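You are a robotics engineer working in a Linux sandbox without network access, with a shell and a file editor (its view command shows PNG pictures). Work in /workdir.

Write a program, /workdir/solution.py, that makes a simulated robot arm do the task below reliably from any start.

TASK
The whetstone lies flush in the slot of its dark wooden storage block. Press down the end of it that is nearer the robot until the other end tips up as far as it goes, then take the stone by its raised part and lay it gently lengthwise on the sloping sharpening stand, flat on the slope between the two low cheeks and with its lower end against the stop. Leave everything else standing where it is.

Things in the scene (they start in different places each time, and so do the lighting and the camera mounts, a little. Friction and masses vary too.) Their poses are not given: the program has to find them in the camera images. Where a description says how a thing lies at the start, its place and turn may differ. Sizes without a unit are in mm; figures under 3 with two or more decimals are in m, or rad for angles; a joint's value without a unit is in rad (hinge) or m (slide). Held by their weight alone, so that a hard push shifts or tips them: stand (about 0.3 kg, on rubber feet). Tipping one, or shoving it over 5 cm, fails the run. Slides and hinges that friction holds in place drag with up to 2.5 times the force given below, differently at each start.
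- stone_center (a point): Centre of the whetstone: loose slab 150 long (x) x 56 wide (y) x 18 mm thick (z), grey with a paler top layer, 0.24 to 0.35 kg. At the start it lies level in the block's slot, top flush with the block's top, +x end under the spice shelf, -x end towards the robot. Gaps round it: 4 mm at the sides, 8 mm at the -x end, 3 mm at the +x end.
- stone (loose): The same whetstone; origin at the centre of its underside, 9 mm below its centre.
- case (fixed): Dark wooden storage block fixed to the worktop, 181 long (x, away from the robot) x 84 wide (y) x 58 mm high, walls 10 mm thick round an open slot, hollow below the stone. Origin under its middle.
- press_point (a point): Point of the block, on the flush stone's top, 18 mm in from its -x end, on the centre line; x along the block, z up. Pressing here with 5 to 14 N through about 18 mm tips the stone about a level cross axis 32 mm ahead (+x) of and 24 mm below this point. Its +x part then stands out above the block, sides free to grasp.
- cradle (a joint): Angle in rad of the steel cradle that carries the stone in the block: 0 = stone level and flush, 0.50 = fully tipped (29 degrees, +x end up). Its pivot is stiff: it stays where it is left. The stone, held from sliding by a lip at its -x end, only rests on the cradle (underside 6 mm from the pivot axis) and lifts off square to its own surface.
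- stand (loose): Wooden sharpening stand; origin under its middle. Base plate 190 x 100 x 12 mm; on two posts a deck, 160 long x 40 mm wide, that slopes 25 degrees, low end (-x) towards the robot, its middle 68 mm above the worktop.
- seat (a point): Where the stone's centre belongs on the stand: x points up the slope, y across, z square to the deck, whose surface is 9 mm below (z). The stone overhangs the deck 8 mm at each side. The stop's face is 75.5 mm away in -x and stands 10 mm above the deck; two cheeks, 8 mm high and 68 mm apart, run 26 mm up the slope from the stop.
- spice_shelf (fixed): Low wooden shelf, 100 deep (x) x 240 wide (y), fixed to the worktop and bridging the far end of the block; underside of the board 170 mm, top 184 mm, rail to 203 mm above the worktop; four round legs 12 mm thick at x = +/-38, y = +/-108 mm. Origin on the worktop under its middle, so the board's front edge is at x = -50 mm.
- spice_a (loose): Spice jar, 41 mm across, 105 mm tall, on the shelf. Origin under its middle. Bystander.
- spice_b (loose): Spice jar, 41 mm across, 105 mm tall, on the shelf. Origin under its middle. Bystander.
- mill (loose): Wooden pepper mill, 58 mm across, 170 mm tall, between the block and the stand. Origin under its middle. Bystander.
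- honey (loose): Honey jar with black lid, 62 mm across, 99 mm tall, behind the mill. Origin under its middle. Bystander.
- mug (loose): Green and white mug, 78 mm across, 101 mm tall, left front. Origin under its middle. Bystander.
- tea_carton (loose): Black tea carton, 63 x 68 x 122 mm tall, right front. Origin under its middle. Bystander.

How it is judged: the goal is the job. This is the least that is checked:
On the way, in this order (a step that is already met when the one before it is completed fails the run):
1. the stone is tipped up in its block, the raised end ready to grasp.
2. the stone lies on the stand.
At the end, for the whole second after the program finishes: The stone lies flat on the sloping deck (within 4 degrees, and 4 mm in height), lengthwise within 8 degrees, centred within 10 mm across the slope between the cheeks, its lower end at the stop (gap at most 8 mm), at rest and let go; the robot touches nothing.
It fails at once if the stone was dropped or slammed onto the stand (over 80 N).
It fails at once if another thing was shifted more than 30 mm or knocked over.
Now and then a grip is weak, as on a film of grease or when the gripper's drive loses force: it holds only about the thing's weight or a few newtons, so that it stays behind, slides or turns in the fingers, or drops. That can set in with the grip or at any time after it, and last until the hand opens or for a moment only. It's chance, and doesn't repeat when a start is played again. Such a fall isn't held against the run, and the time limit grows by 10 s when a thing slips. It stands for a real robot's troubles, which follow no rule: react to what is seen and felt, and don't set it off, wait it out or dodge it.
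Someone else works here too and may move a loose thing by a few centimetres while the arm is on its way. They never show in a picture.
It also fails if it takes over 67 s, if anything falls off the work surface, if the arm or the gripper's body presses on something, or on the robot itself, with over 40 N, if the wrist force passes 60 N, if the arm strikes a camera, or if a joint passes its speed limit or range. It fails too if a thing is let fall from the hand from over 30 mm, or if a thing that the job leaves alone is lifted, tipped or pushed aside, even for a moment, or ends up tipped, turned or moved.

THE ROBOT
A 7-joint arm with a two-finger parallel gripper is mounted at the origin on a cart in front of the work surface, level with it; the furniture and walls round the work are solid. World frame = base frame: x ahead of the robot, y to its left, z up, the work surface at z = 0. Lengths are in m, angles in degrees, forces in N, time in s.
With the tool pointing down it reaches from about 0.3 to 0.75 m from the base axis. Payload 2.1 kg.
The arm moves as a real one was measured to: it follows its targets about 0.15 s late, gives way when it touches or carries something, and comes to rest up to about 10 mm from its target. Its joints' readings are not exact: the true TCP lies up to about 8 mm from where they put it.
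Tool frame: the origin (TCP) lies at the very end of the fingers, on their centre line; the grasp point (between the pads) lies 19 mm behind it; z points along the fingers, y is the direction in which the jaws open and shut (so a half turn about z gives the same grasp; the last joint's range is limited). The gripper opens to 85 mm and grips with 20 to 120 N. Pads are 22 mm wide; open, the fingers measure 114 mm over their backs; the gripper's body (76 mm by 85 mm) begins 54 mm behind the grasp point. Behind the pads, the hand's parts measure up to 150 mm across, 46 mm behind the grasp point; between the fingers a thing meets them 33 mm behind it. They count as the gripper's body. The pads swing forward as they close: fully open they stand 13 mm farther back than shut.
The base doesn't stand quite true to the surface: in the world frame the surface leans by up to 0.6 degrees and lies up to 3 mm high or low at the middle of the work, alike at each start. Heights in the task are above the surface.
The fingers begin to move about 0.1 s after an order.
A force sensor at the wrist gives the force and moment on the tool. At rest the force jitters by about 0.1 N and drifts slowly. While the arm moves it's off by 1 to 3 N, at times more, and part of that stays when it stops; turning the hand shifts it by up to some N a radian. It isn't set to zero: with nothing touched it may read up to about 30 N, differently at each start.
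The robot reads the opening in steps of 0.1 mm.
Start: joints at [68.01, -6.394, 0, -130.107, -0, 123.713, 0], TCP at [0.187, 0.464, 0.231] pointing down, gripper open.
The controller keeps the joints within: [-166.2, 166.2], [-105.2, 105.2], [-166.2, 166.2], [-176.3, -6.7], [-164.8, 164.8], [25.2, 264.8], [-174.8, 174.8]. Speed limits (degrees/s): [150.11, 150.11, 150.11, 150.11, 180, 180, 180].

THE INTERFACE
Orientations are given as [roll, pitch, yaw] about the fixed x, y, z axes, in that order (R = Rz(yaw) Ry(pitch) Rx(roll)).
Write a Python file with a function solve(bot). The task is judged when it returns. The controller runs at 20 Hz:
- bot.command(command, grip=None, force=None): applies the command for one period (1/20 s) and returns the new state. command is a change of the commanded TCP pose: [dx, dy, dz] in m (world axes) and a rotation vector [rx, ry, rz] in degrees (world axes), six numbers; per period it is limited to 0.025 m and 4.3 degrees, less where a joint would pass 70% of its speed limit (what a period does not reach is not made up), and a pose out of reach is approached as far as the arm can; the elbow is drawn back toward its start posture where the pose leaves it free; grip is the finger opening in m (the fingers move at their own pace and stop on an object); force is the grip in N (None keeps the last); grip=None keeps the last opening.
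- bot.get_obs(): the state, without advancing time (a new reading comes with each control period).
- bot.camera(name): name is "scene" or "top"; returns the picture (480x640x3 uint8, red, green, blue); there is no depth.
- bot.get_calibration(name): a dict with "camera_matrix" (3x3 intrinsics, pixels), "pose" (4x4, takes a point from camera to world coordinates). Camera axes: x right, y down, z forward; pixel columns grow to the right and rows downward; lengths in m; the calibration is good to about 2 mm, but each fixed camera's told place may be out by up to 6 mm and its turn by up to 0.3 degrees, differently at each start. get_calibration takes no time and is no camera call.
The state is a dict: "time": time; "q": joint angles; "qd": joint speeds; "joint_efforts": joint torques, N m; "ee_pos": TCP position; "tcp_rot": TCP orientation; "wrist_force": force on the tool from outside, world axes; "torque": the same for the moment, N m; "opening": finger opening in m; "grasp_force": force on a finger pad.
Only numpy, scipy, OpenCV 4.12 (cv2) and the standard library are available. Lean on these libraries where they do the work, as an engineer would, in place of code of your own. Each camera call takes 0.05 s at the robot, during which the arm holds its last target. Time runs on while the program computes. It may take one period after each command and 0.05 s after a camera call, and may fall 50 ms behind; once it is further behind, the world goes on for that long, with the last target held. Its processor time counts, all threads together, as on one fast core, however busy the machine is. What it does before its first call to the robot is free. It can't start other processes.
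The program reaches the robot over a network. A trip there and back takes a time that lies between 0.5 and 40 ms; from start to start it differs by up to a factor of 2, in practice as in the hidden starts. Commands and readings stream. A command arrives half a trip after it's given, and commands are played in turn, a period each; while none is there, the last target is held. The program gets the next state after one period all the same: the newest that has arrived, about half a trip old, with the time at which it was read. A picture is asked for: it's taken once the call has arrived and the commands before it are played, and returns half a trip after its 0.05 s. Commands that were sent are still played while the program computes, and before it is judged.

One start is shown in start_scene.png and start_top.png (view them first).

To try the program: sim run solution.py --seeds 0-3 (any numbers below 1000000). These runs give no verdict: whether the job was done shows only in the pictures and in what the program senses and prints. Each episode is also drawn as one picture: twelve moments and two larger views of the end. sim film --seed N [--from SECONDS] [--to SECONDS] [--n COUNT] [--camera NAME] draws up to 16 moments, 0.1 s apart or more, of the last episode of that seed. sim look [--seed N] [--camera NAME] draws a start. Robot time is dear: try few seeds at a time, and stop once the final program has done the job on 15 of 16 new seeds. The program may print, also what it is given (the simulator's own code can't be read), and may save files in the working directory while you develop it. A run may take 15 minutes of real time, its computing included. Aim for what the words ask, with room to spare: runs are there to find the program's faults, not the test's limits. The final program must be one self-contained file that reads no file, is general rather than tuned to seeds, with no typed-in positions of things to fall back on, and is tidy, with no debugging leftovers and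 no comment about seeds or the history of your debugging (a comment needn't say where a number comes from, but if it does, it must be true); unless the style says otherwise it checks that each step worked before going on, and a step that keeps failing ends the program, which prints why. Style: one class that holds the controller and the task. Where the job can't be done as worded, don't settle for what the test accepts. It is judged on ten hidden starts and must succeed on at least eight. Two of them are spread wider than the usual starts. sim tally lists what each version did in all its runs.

View /workdir/start_scene.png

View /workdir/start_top.png

```bash
cd /workdir; ls -la; sim --help; sim run --help; sim look --help; sim film --help; nproc; python3 -c "import scipy,cv2,numpy;print(scipy.__version__,cv2.__version__,numpy.__version__)"
```

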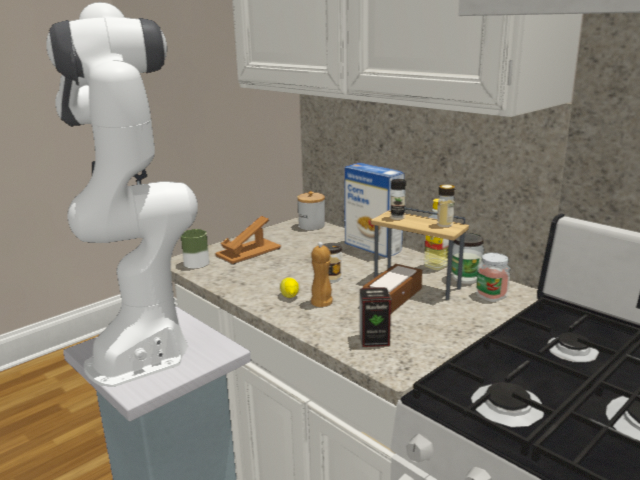

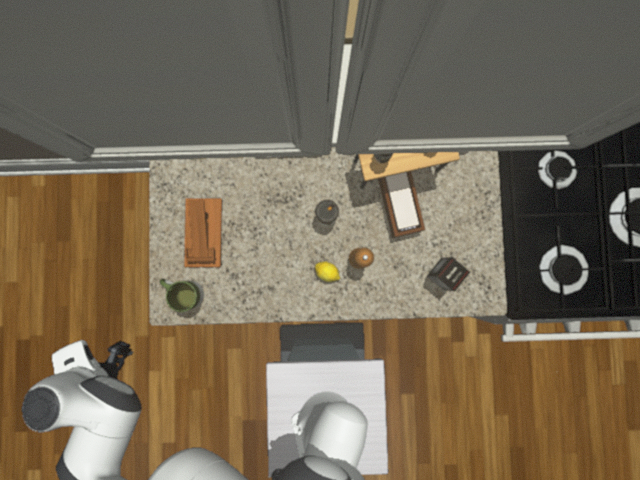

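```text
total 940
drwxr-xr-x  3 agent agent   4096 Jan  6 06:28 .
drwxr-xr-x 23 root  root    4096 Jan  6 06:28 ..
drwxr-xr-x  2 agent agent   4096 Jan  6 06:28 pics
-rw-r--r--  1 agent agent 428424 Jan  1  1970 start_scene.png
-rw-r--r--  1 agent agent 519659 Jan  1  1970 start_top.png
usage: sim [-h] {run,look,film,tally} ...

positional arguments:
  {run,look,film,tally}

options:
  -h, --help            show this help message and exit
usage: sim run [-h] [--seeds SEEDS] [--film] program

positional arguments:
  program

options:
  -h, --help     show this help message and exit
  --seeds SEEDS
  --film
usage: sim look [-h] [--seed SEED] [--camera CAMERA]

options:
  -h, --help       show this help message and exit
  --seed SEED
  --camera CAMERA
usage: sim film [-h] [--seed SEED] [--from START] [--to STOP] [--n N]
                [--camera CAMERA]

options:
  -h, --help       show this help message and exit
  --seed SEED
  --from START
  --to STOP
  --n N
  --camera CAMERA
4
1.16.1 4.12.0 2.3.5
```

```bash
cd /workdir; mkdir -p data; cat > cap.py <<'E'
import numpy as np, pickle, time, os
def solve(bot):
    d={}
    for n in ("scene","top"):
        d[n]=[bot.camera(n) for _ in range(3)]
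        d[n+"_cal"]=bot.get_calibration(n)
    d["obs"]=bot.get_obs()
    k=len(os.listdir("/workdir/data"))
    print(k,os.getpid(),d["obs"],d["scene_cal"],d["top_cal"])
    pickle.dump(d,open("/workdir/data/cap_%d_%d.pkl"%(time.time()*1000,os.getpid()),"wb"))
E
time sim run cap.py --seeds 0-1; ls -la data pics; sim look --seed 2; sim tally
```

```text
seed 0: ran (1.68 s)
  peaks (forces smoothed over 0.04 s; joint_speed as a share of its limit): {'wrist_N': 0.05, 'joint_speed': 0.0}
  printed:
    1 877 {'time': 0.375, 'q': array([ 6.80086566e+01, -6.43533679e+00, -2.16905859e-03, -1.30159766e+02,
            5.07872618e-04,  1.23705828e+02, -1.74345233e-04]), 'qd': array([ 0.08308899, -0.01110176, -0.0347986 ,  0.03013867, -0.02865203,
           -0.1036549 ,  0.03109518]), 'joint_efforts': array([-1.79113951e-01, -2.68724945e+01, -2.84658592e-01,  2.28779815e+01,
            6.46807799e-01,  2.42065189e+00, -1.56247975e-02]), 'ee_pos': array([0.18711947, 0.46329379, 0.23124731]), 'tcp_rot': array([-1.79999334e+02,  1.86008600e-02,  6.80063938e+01]), 'wrist_force': array([  3.74896719,   7.29823627, -12.22548505]), 'torque': array([ 0.17985403, -0.23366551, -0.08011179]), 'grasp_force': 0.0, 'opening': 0.085386} {'camera_matrix': array([[587.27701398,   0.        , 322.02345849],
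           [  0.        , 587.27701398, 242.43057924],
           [  0.        ,   0.        ,   1.        ]]), 'pose': array([[ 0.73300461, -0.2596802 ,  0.62870537, -0.51150869],
           [-0.67913651, -0.22714778,  0.69798101, -1.12863446],
           [-0.03844282, -0.93860006, -0.34285867,  0.67927864],
           [ 0.        ,  0.        ,  0.        ,  1.        ]])} {'camera_matrix': array([[522.16137344,   0.        , 318.06243304],
           [  0.        , 522.16137344, 228.85720157],
           [  0.        ,   0.        ,   1.        ]]), 'pose': array([[ 0.00266628, -0.9964555 ,  0.08407933,  0.40965226],
           [-0.99998051, -0.00218213,  0.00584967,  0.01424532],
           [-0.00564547, -0.08409329, -0.99644189,  1.43929504],
           [ 0.        ,  0.        ,  0.        ,  1.        ]])}
seed 1: ran (1.67 s)
  peaks (forces smoothed over 0.04 s; joint_speed as a share of its limit): {'wrist_N': 0.05, 'joint_speed': 0.0}
  printed:
    0 876 {'time': 0.3667, 'q': array([ 6.80103278e+01, -6.43503040e+00, -1.81651857e-03, -1.30159940e+02,
            4.06803024e-04,  1.23706701e+02, -6.29647997e-04]), 'qd': array([-0.0669371 , -0.07261278,  0.02008744,  0.0023555 , -0.0365355 ,
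            0.02665282, -0.12600709]), 'joint_efforts': array([ -0.17766874, -26.86326504,  -0.27679626,  22.84662288,
             0.64972207,   2.45512274,  -0.03695519]), 'ee_pos': array([0.1871044 , 0.46330251, 0.23124461]), 'tcp_rot': array([-1.79999458e+02,  1.82083349e-02,  6.80089267e+01]), 'wrist_force': array([ 1.19801391, -6.94440493, -3.17586645]), 'torque': array([-0.07582112,  0.02495078, -0.08517218]), 'grasp_force': 0.0, 'opening': 0.085386} {'camera_matrix': array([[587.27701398,   0.        , 322.02345849],
           [  0.        , 587.27701398, 242.43057924],
           [  0.        ,   0.        ,   1.        ]]), 'pose': array([[ 0.73718497, -0.23955796,  0.63179926, -0.49532708],
           [-0.6756    , -0.24597997,  0.69502409, -1.11026944],
           [-0.01108859, -0.9392049 , -0.34317809,  0.68201954],
           [ 0.        ,  0.        ,  0.        ,  1.        ]])} {'camera_matrix': array([[522.16137344,   0.        , 318.06243304],
           [  0.        , 522.16137344, 228.85720157],
           [  0.        ,   0.        ,   1.        ]]), 'pose': array([[-1.92767629e-02, -9.98040808e-01,  5.95227002e-02,
             4.09410930e-01],
           [-9.99812356e-01,  1.93564412e-02,  7.62272840e-04,
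             3.58784691e-03],
           [-1.91292705e-03, -5.94968370e-02, -9.98226661e-01,
             1.43473401e+00],
           [ 0.00000000e+00,  0.00000000e+00,  0.00000000e+00,
             1.00000000e+00]])}
2 run
data:
total 10816
drwxr-xr-x 2 agent agent    4096 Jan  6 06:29 .
drwxr-xr-x 4 agent agent    4096 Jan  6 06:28 ..
-rw-r--r-- 1 agent agent 5531262 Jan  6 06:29 cap_1799216962991_876.pkl
-rw-r--r-- 1 agent agent 5531262 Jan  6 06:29 cap_1799216963251_877.pkl

pics:
total 8
drwxr-xr-x 2 agent agent 4096 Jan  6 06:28 .
drwxr-xr-x 4 agent agent 4096 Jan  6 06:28 ..
picture: /workdir/pics/look_1.png
version 1, cap.py: 2 runs, on seeds 0-1; peak wrist force 0 N, highest fall 0 mm, largest shift of a thing to be left alone 1 mm
The program as it stands hasn't run.

real	0m43.881s
user	0m0.076s
sys	0m0.012s
```

```bash
cd /workdir; cat > cap.py <<'E'
import numpy as np, pickle, time, os
def solve(bot):
    d={}
    for n in ("scene","top"):
        d[n]=[bot.camera(n) for _ in range(3)]
        d[n+"_cal"]=bot.get_calibration(n)
    d["obs"]=bot.get_obs()
    k="%05d"%(abs(d["top_cal"]["pose"][0,3])*1e8%1e5)
    print(k)
    pickle.dump(d,open("/workdir/data/cap_%s.pkl"%k,"wb"))
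E
mv data/cap_*_877.pkl data/s0.pkl; mv data/cap_*_876.pkl data/s1.pkl
sim run cap.py --seeds 2-11 > cap.log; cat > ren.py <<'E'
import re,os,sys
t=open(sys.argv[1]).read()
for s,k in re.findall(r"seed (\d+):.*?printed:\s+(\d+)",t,re.S):
    os.rename(f"data/cap_{k}.pkl",f"data/s{s}.pkl")
E
python3 ren.py cap.log; ls data
cat > mont.py <<'E'
import pickle,cv2,numpy as np
T=[];S=[]
for s in range(12):
    d=pickle.load(open(f"data/s{s}.pkl","rb"))
    T.append(d["top"][0][110:350,120:540]);S.append(d["scene"][0][140:380,140:560])
for n,L in(("T",T),("S",S)):
    cv2.imwrite(f"pics/m{n}.png",np.vstack([np.hstack(L[i:i+3]) for i in range(0,12,3)])[...,::-1])
E
python3 mont.py
```

View /workdir/pics/mT.png

View /workdir/pics/mS.png

```text
s0.pkl
s1.pkl
s10.pkl
s11.pkl
s2.pkl
s3.pkl
s4.pkl
s5.pkl
s6.pkl
s7.pkl
s8.pkl
s9.pkl
```

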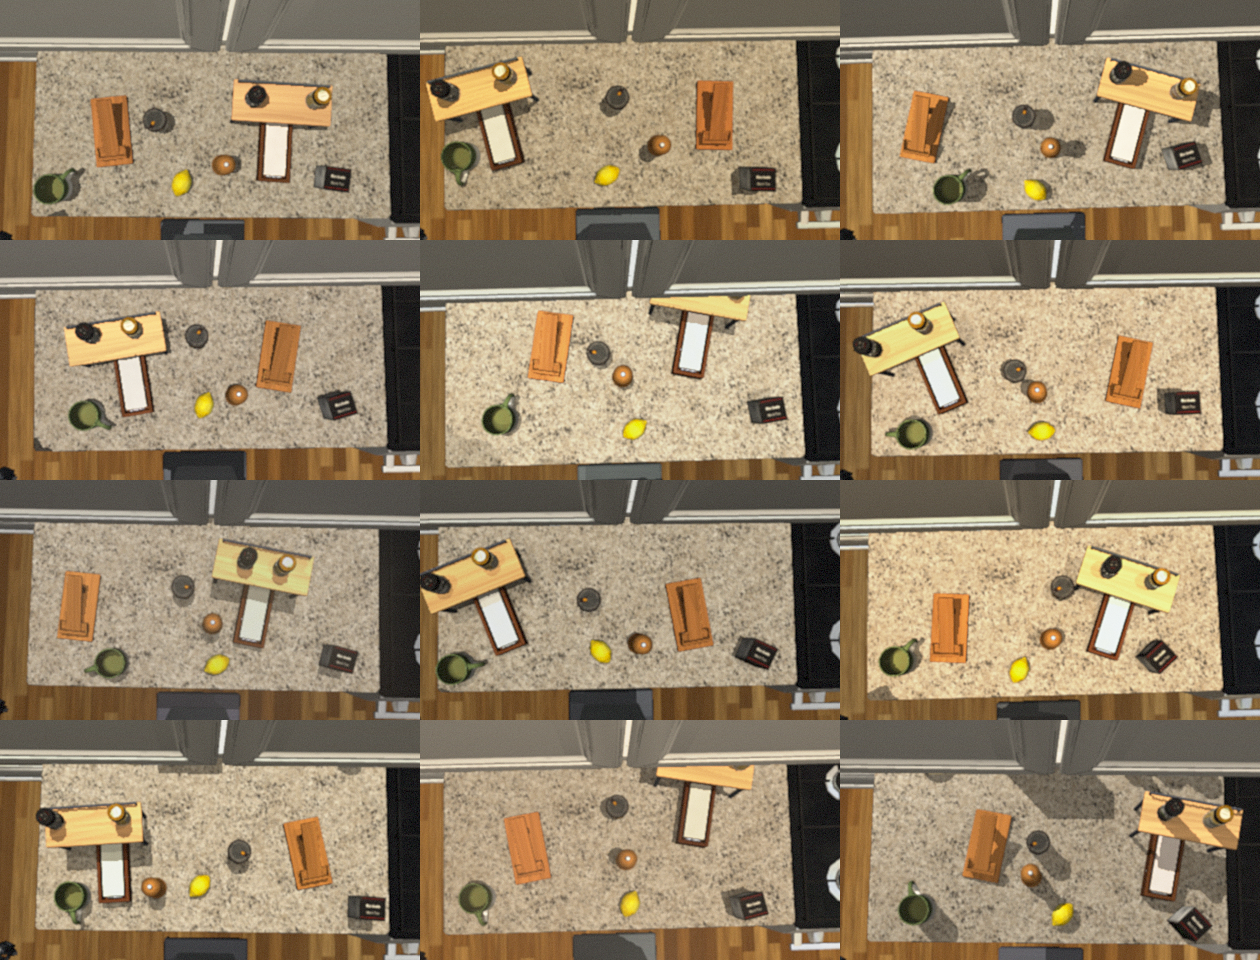

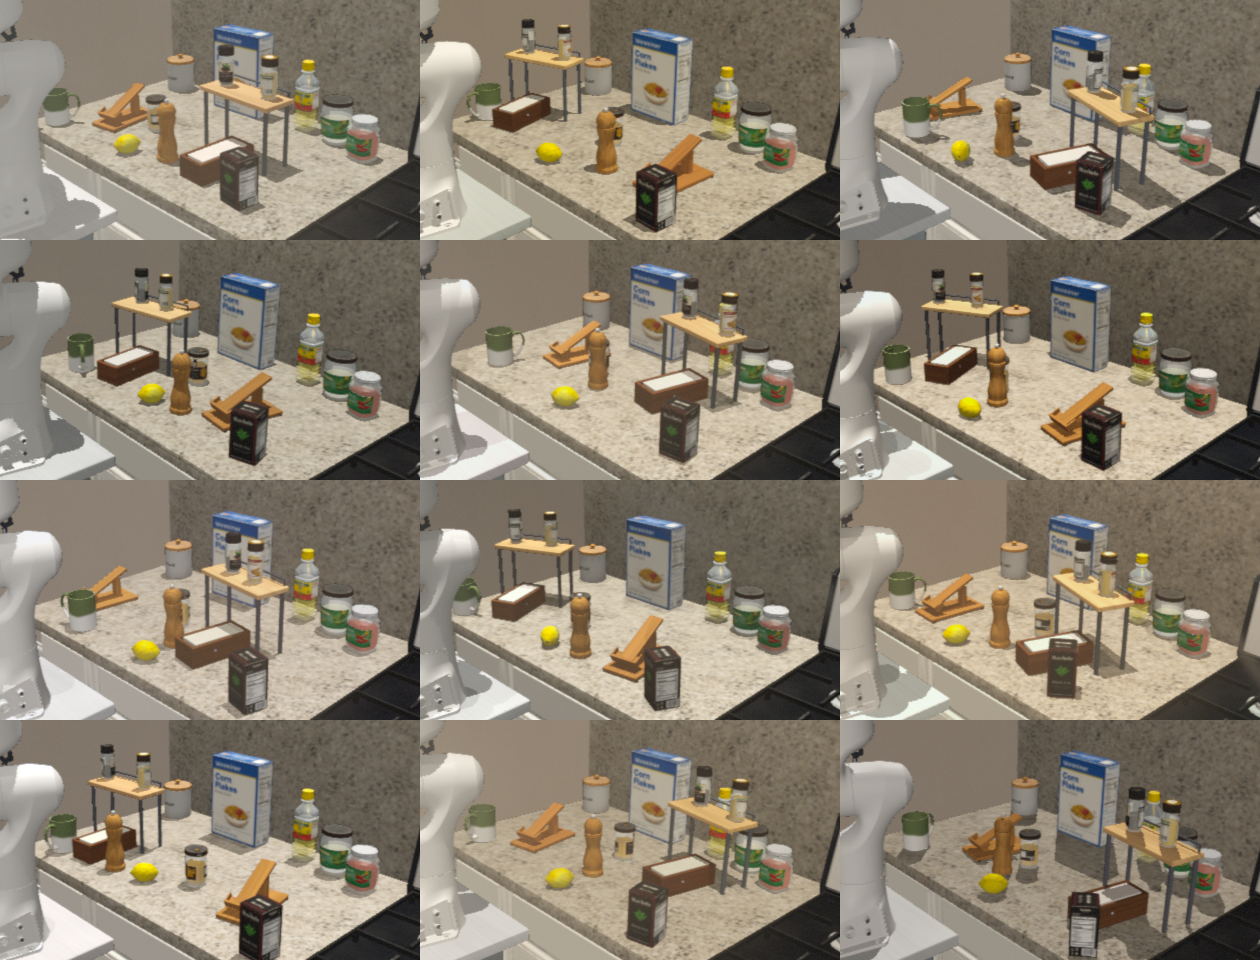

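```bash
cd /workdir; cat > z.py <<'E'
import pickle,cv2,numpy as np
def crop(im,c,r=50,k=5):
    x,y=c; return cv2.resize(im[y-r:y+r,x-r:x+r],None,fx=k,fy=k,interpolation=cv2.INTER_CUBIC)
def L(s,n): return np.mean(pickle.load(open(f"data/s{s}.pkl","rb"))[n],0).astype(np.uint8)
a=[crop(L(0,"top"),(395,250)),crop(L(0,"top"),(232,240)),crop(L(11,"top"),(445,250))]
b=[crop(L(3,"scene"),(268,260)),crop(L(10,"scene"),(262,245)),crop(L(9,"scene"),(392,312))]
cv2.imwrite("pics/z.png",np.vstack([np.hstack(a),np.hstack(b)])[...,::-1])
d=pickle.load(open("data/s0.pkl","rb"));print(np.std(np.array(d["top"],float),0,ddof=1).mean())
E
python3 z.py
```

View /workdir/pics/z.png

View /workdir/pics/look_1.png

```text
2.457145300473531
```

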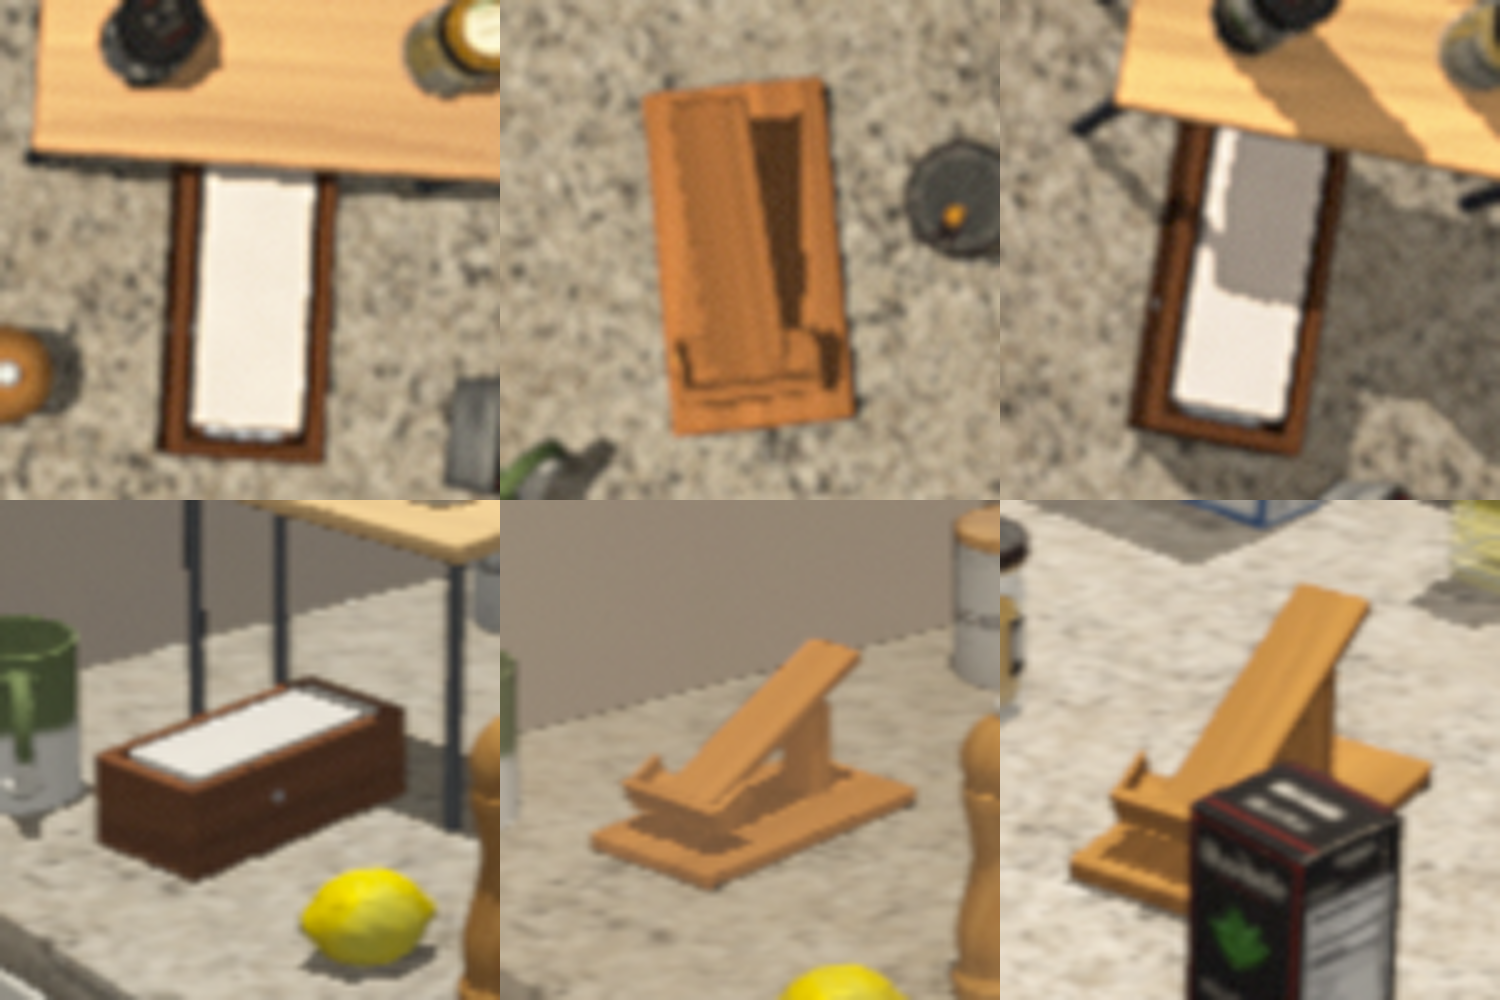

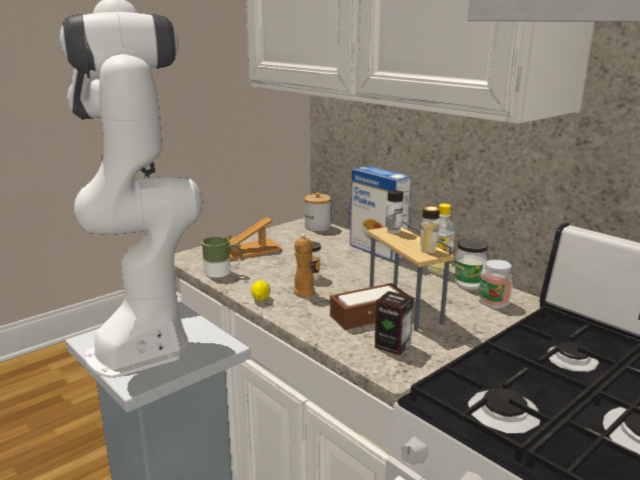

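```bash
cd /workdir; cat > p0.py <<'E'
import pickle,cv2,numpy as np,time
def proj(cal,P):
    T=cal["pose"];c=(P-T[:3,3])@T[:3,:3];u=c@cal["camera_matrix"].T;return u[...,:2]/u[...,2:]
def wood(im):
    f=im.astype(np.float32);return (f[...,0]-f[...,1])/(f[...,0]+f[...,1]+20)
out=[];out2=[]
for s in range(12):
    d=pickle.load(open(f"data/s{s}.pkl","rb"))
    im=np.mean(d["top"],0).astype(np.float32)
    out.append(np.clip(wood(im)[110:350,120:540]*700+40,0,255))
    im=np.mean(d["scene"],0).astype(np.float32)
    out2.append(np.clip(wood(im)[140:380,140:560]*700+40,0,255))
for n,L in(("T",out),("S",out2)):
    cv2.imwrite(f"pics/m{n}.png",np.vstack([np.hstack(L[i:i+3]) for i in range(0,12,3)]))
E
python3 p0.py
```

View /workdir/pics/mT.png

View /workdir/pics/mS.png

```text
[ WARN:0@0.681] global loadsave.cpp:1063 imwrite_ Unsupported depth image for selected encoder is fallbacked to CV_8U.
```

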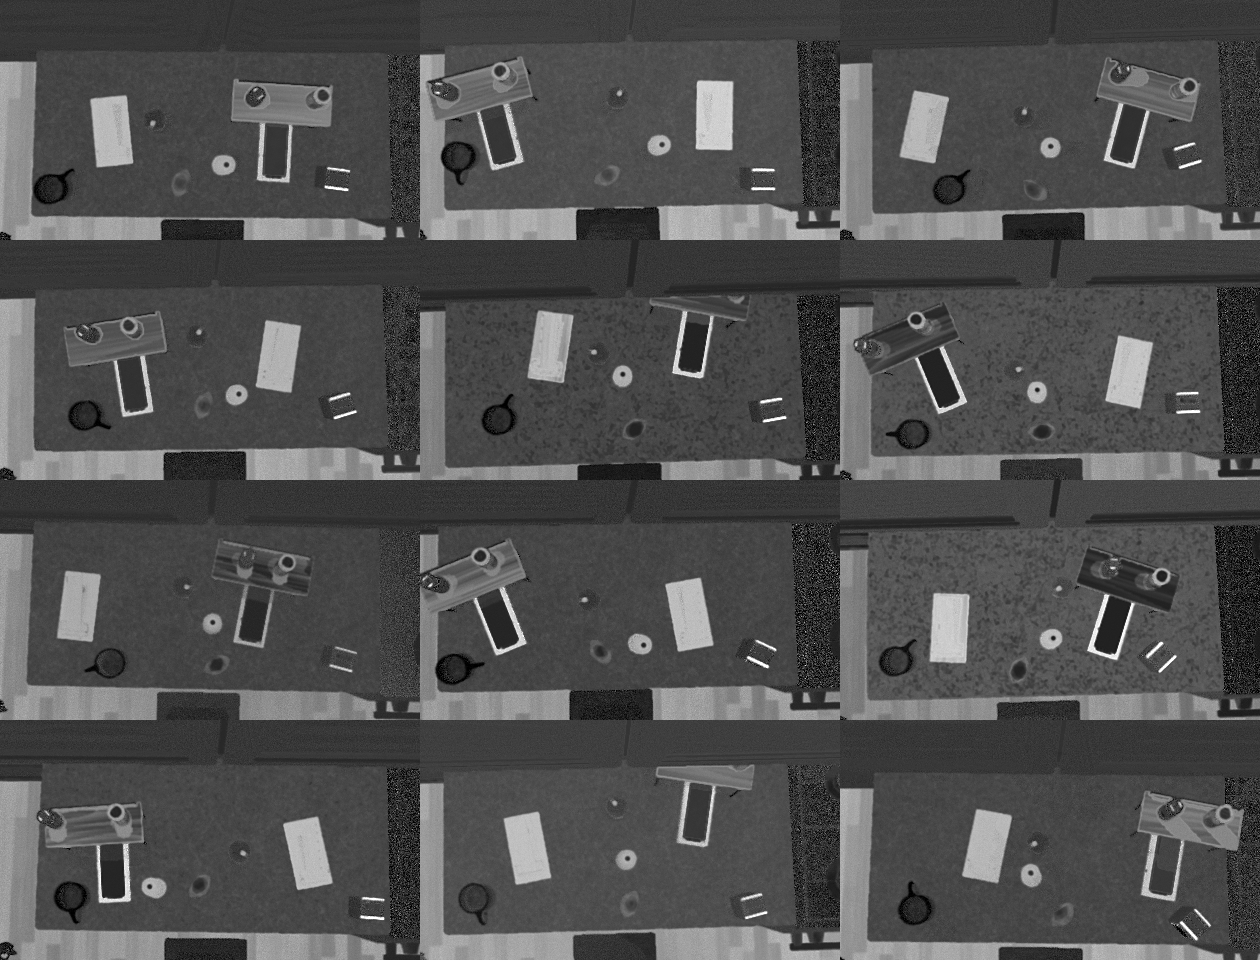

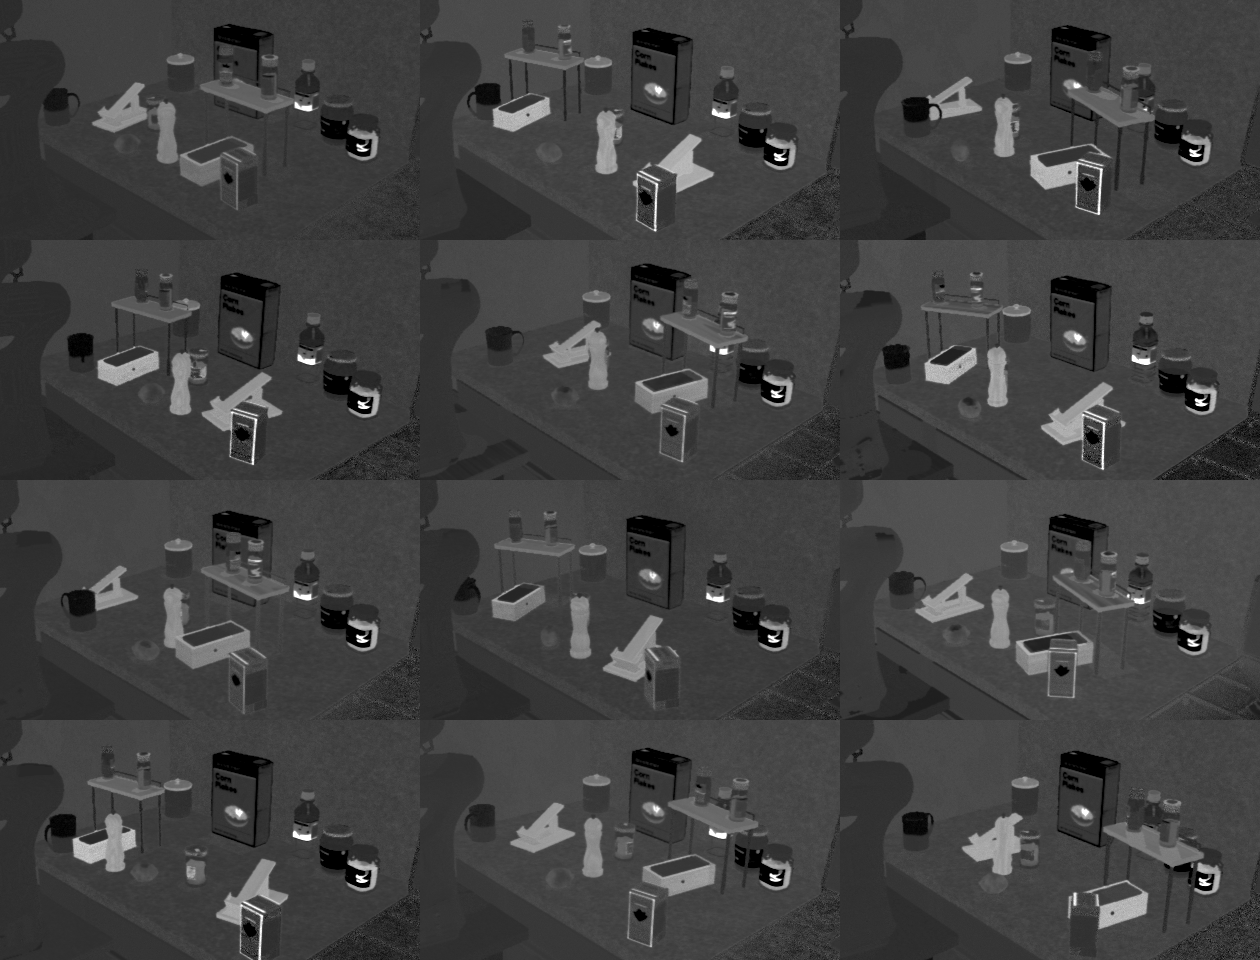

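```bash
cd /workdir; cat > vis.py <<'E'
import itertools
import cv2
import numpy as np
from scipy.ndimage import map_coordinates
from scipy.optimize import least_squares
from scipy.spatial.transform import Rotation

def frame(x=0.0, y=0.0, z=0.0, yaw=0.0, slope=0.0):
    """Pose whose x axis heads along yaw and climbs by slope (rad)."""
    cy, sy, cs, ss = np.cos(yaw), np.sin(yaw), np.cos(slope), np.sin(slope)
    return np.array([[cy*cs, -sy, -cy*ss, x], [sy*cs, cy, -sy*ss, y], [ss, 0, cs, z], [0, 0, 0, 1.0]])
def apply(T, p): return np.asarray(p) @ T[:3, :3].T + T[:3, 3]
def box(x, y, z): return np.array(list(itertools.product(x, y, z)), float)
def project(cal, P):
    T = cal["pose"]; u = (P - T[:3, 3]) @ T[:3, :3] @ cal["camera_matrix"].T
    return u[..., :2] / u[..., 2:]
def unproject(cal, uv, z):
    T = cal["pose"]; ray = T[:3, :3] @ np.linalg.solve(cal["camera_matrix"], [uv[0], uv[1], 1.0])
    return T[:3, 3] + ray * (z - T[2, 3]) / ray[2]
def redness(im): return (im[..., 0] - im[..., 1]) / (im[..., 0] + im[..., 1] + 20)
AREA=(0.22,0.80,-0.56,0.56); CELL=0.004
def plan_view(cal, im, z):
    x=np.arange(AREA[0],AREA[1],CELL);y=np.arange(AREA[2],AREA[3],CELL)
    g=np.stack(np.broadcast_arrays(x[:,None],y[None,:],z),-1)
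    uv=project(cal,g).astype(np.float32)
    return cv2.remap(im,uv[...,0],uv[...,1],cv2.INTER_LINEAR)
def match(view, shape, reach, yaws):
    n=int(reach/CELL); a=np.arange(-n,n+1)*CELL; X,Y=np.meshgrid(a,a,indexing="ij")
    best=(-9,)
    for yaw in yaws:
        c,s=np.cos(yaw),np.sin(yaw)
        pos,neg=shape(c*X+s*Y,-s*X+c*Y)
        k=(pos/pos.sum()-neg/neg.sum()).astype(np.float32)
        r=cv2.filter2D(view,-1,k)
        _,v,_,(j,i)=cv2.minMaxLoc(r)
        if v>best[0]: best=(v,np.array([AREA[0]+i*CELL,AREA[2]+j*CELL,yaw]))
    return best
def rect(x,y,x0,x1,h): return (x>x0)&(x<x1)&(abs(y)<h)
def stand_shape(x,y):
    return rect(x,y,-.095,.095,.05), rect(x,y,-.111,.111,.066)&~rect(x,y,-.097,.097,.052)
def block_shape(x,y):
    rim=rect(x,y,-.0905,.02,.042)&~rect(x,y,-.0805,.03,.032)
    return rim, rect(x,y,-.07,.02,.026)|(rect(x,y,-.108,.02,.064)&~rect(x,y,-.096,.03,.054))
SEAT=frame(-0.009*np.sin(np.radians(25)),0,0.068+0.009*np.cos(np.radians(25)),0,np.radians(25))
STAND=[box((-.095,.095),(-.05,.05),(0,.012)),
       apply(SEAT,box((-.08,.08),(-.02,.02),(-.017,-.009))),
       apply(SEAT,box((-.0835,-.0495),(-.04,.04),(-.017,-.001)))]
BLOCK=[box((-.0905,.0905),(-.042,.042),(0,.058))]
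def outline(cal,T,parts,step=3.0):
    hulls=[cv2.convexHull(project(cal,apply(T,p)).astype(np.float32),returnPoints=False)[:,0] for p in parts]
    P=[];N=[]
    polys=[project(cal,apply(T,p[h])).astype(np.float32) for p,h in zip(parts,hulls)]
    for i,(p,h,poly) in enumerate(zip(parts,hulls,polys)):
        for a in range(len(h)):
            b=(a+1)%len(h); d=poly[b]-poly[a]; L=np.hypot(*d)
            if L<6: continue
            n=np.array([d[1],-d[0]])/L
            if n@(poly[a]-poly.mean(0))<0:n=-n
            for t in np.linspace(2/L,1-2/L,int(L/step)):
                q=poly[a]+t*d+1.5*n
                if all(cv2.pointPolygonTest(o,(float(q[0]),float(q[1])),True)<-1 for j,o in enumerate(polys) if j!=i):
                    P.append(p[h[a]]*(1-t)+p[h[b]]*t);N.append(n)
    return np.array(P),np.array(N)
def find_edges(F,uv,N,reach,least):
    r=np.arange(-reach-1,reach+1.01,0.5)
    tang=N[:,::-1]*[1,-1]
    prof=0
    for k in(-1,0,1):
        q=uv[:,None]+r[:,None]*N[:,None]+k*tang[:,None]
        prof=prof+map_coordinates(F,[q[...,1],q[...,0]],order=1,mode="nearest")/3
    g=prof[:,:-4]-prof[:,4:]; r=r[2:-2]
    i=np.clip(g.argmax(1),1,len(r)-2);k=np.arange(len(i))
    a,b,c=g[k,i-1],g[k,i],g[k,i+1]
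    ok=(b>least)&(b>=a)&(b>=c)
    off=r[i]+0.25*(a-c)/np.minimum(a-2*b+c,-1e-6)
    return uv+off[:,None]*N,ok
def woodmap(im):
    k=np.median(im[...,0][150:330,160:480]/(im[...,1][150:330,160:480]+1))
    return im[...,0]-k*im[...,1]
def fit(cal,F,parts,pose,p0,sig,least,reaches=(5,3,2)):
    p=np.array(p0,float)
    for reach in reaches:
        P,N=outline(cal,pose(p),parts)
        E,ok=find_edges(F,project(cal,apply(pose(p),P)),N,reach,least)
        def res(q): return np.r_[((project(cal,apply(pose(q),P[ok]))-E[ok])*N[ok]).sum(1)/0.5,(q-p0)/sig]
        s=least_squares(res,p,loss="cauchy",x_scale=sig);p=s.x
    r=s.fun[:ok.sum()]*.5
    return p,(abs(r)<0.8).sum()/len(P),r,E[ok]
E
cat > t1.py <<'E'
from vis import *
import pickle,time
np.set_printoptions(precision=1,suppress=True,linewidth=150)
tiles=[];tiles2=[]
def draw(im,cal,T,parts,E,c,k=5,r=50):
    c=project(cal,c).astype(int);x0,y0=c-r
    o=cv2.resize(im[y0:y0+2*r,x0:x0+2*r].astype(np.uint8),None,fx=k,fy=k,interpolation=cv2.INTER_CUBIC)
    for p in parts:
        u=(project(cal,apply(T,p))-[x0,y0]+.5)*k-.5
        for i in range(8):
            for b in(1,2,4):
                if not i&b: cv2.line(o,tuple(np.round(u[i]).astype(int)),tuple(np.round(u[i|b]).astype(int)),(0,255,0),1)
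    return o
for s in range(12):
    d=pickle.load(open(f"data/s{s}.pkl","rb"))
    im=np.mean(d["top"],0).astype(np.float32);cal=d["top_cal"]
    sc=np.mean(d["scene"],0).astype(np.float32);cs=d["scene_cal"]
    t=time.process_time()
    R=redness(im);yaws=np.radians(np.arange(-48,49,6))
    vs,ps=match(plan_view(cal,R,.012),stand_shape,.135,yaws)
    vb,pb=match(plan_view(cal,R,.058),block_shape,.135,yaws)
    t1=time.process_time()-t
    pose=lambda p:frame(p[0],p[1],0,p[2])
    F=woodmap(im);sig=np.array([.02,.02,.2])
    ps,qs,rs,Es=fit(cal,F,STAND,pose,ps,sig,10)
    pb,qb,rb,Eb=fit(cal,F,BLOCK,pose,pb,sig,8)
    Fs=woodmap(sc)
    ps2,qs2,rs2,Es2=fit(cs,Fs,STAND,pose,ps,sig,10,(8,4,2))
    pb2,qb2,rb2,Eb2=fit(cs,Fs,BLOCK,pose,pb,sig,8,(8,4,2))
    k=[1e3,1e3,57.3]
    print(s,"%.2f %.2f t%.2f %.2f"%(vs,vb,t1,time.process_time()-t),ps*k,pb*k,"q %.2f %.2f bias %.2f %.2f"%(qs,qb,np.median(rs),np.median(rb)),(ps2-ps)*k,(pb2-pb)*k,"%.2f %.2f"%(qs2,qb2))
    if s in(1,7,9): 
        tiles+=[draw(im,cal,pose(ps),STAND,Es,np.r_[ps[:2],.03],4),draw(im,cal,pose(pb),BLOCK,Eb,np.r_[pb[:2],.03],4),draw(sc,cs,pose(ps2),STAND,Es,np.r_[ps[:2],.05],4),draw(sc,cs,pose(pb2),BLOCK,Es,np.r_[pb[:2],.05],4)]
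    # block-aligned view at shelf top
    x=np.arange(.2,-.25,-.00125);y=np.arange(.2,-.2,-.00125)
    g=apply(pose(pb),np.stack(np.broadcast_arrays(x[:,None],y[None,:],.184),-1));uv=project(cal,g).astype(np.float32)
    o=cv2.remap(im,uv[...,0],uv[...,1],cv2.INTER_LINEAR).astype(np.uint8)
    for xx in(0,.05,.1): cv2.line(o,(0,int((.2-xx)/.00125)),(20,int((.2-xx)/.00125)),(255,0,0))
    cv2.line(o,(160,0),(160,400),(0,255,0))
    tiles2.append(o)
    col=o[:,140:180,0].mean(1)-o[:,140:180,2].mean(1);i=np.argmin(np.diff(col[80:170]))+80;print("   shelf edge",x[i]-.0006)
cv2.imwrite("pics/z.png",np.vstack([np.hstack(tiles[i:i+4]) for i in(0,4,8)])[...,::-1])
cv2.imwrite("pics/z2.png",np.vstack([np.hstack(tiles2[i:i+4]) for i in(0,4,8)])[...,::-1])
E
OMP_NUM_THREADS=1 python3 t1.py
```

View /workdir/pics/z.png

View /workdir/pics/z2.png

```text
0 0.16 0.17 t0.50 0.58 [497.5 261.4   6.3] [ 452.6 -180.6   -3.7] q 1.00 0.46 bias 0.27 -0.01 [13.6 16.1 -0.1] [ 2.3 -0.6 -1. ] 0.73 0.59
   shelf edge 0.05314999999999988
1 0.17 0.18 t0.39 0.48 [ 500.7 -258.1   -2.6] [462.1 322.3  14.2] q 0.80 0.44 bias 0.44 0.02 [ 4.1 -9.7  0.3] [13.3  9.3  1.8] 0.54 0.88
   shelf edge 0.05314999999999988
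2 0.15 0.19 t0.60 0.77 [503.1 331.8 -12.9] [ 468.7 -229.5  -17.1] q 1.00 0.59 bias 0.24 0.27 [ 2.  19.7 -0.9] [-5.7  3.6 -1.4] 0.80 0.68
   shelf edge 0.05439999999999988
3 0.14 0.18 t0.45 0.57 [ 514.1 -212.7   -9.6] [447.8 193.1   8.7] q 1.00 0.46 bias 0.42 -0.01 [-0.1  4.6  1.5] [-0.5  2.2  2.3] 0.49 0.84
   shelf edge 0.05314999999999988
4 0.15 0.21 t0.43 0.52 [576.1 184.9  -9.8] [ 565.1 -198.8  -12.4] q 1.00 0.49 bias 0.34 -0.00 [ 6.4  7.3 -0.4] [ 5.1 -5.   1.8] 0.56 0.54
   shelf edge 0.05939999999999988
5 0.16 0.21 t0.43 0.53 [ 481.1 -246.1  -13.7] [475.6 274.9  22.5] q 0.88 0.46 bias 0.51 -0.01 [ 4.9 -1.7  0.3] [-3.   7.   3.3] 0.43 0.77
   shelf edge 0.050649999999999876
6 0.13 0.13 t0.42 0.52 [481.4 334.4  -4.8] [ 474.  -152.2  -10.5] q 0.84 0.51 bias 0.38 0.14 [10.9 24.4 -1.2] [ 2.2 12.2 -0.7] 0.74 0.73
   shelf edge 0.05314999999999988
7 0.16 0.20 t0.51 0.69 [ 460.6 -209.     9.3] [459.6 302.2  21.7] q 0.90 0.44 bias 0.45 -0.00 [-3.4 -3.4 -0. ] [0.5 6.9 1.2] 0.46 0.83
   shelf edge 0.050649999999999876
8 0.16 0.23 t0.44 0.53 [451.9 245.8  -3.8] [ 450.6 -197.6  -19.5] q 0.99 0.48 bias 0.29 -0.01 [14.4 10.2  0.1] [5.9 1.8 0.1] 0.70 0.70
   shelf edge 0.05189999999999988
9 0.16 0.21 t0.62 0.82 [ 486.7 -275.7   12. ] [437.7 255.9   3.9] q 0.79 0.49 bias 0.36 -0.04 [-0.1  5.8  0.4] [ 4.6 27.4  0.9] 0.56 0.78
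   shelf edge 0.05439999999999988
10 0.15 0.17 t0.67 0.84 [494.9 243.8   9.6] [ 571.8 -225.7  -10.2] q 1.00 0.50 bias 0.27 -0.01 [20.7 21.2  0.2] [15.1  2.9  0.3] 0.87 0.79
   shelf edge 0.05939999999999988
11 0.15 0.17 t0.59 0.76 [514.  153.3 -10.7] [ 466.4 -321.1  -10.3] q 1.00 0.54 bias 0.23 0.29 [ 0.9 -3.7 -0.7] [-12.8  -3.9  -1.9] 0.48 0.55
   shelf edge 0.05314999999999988
```

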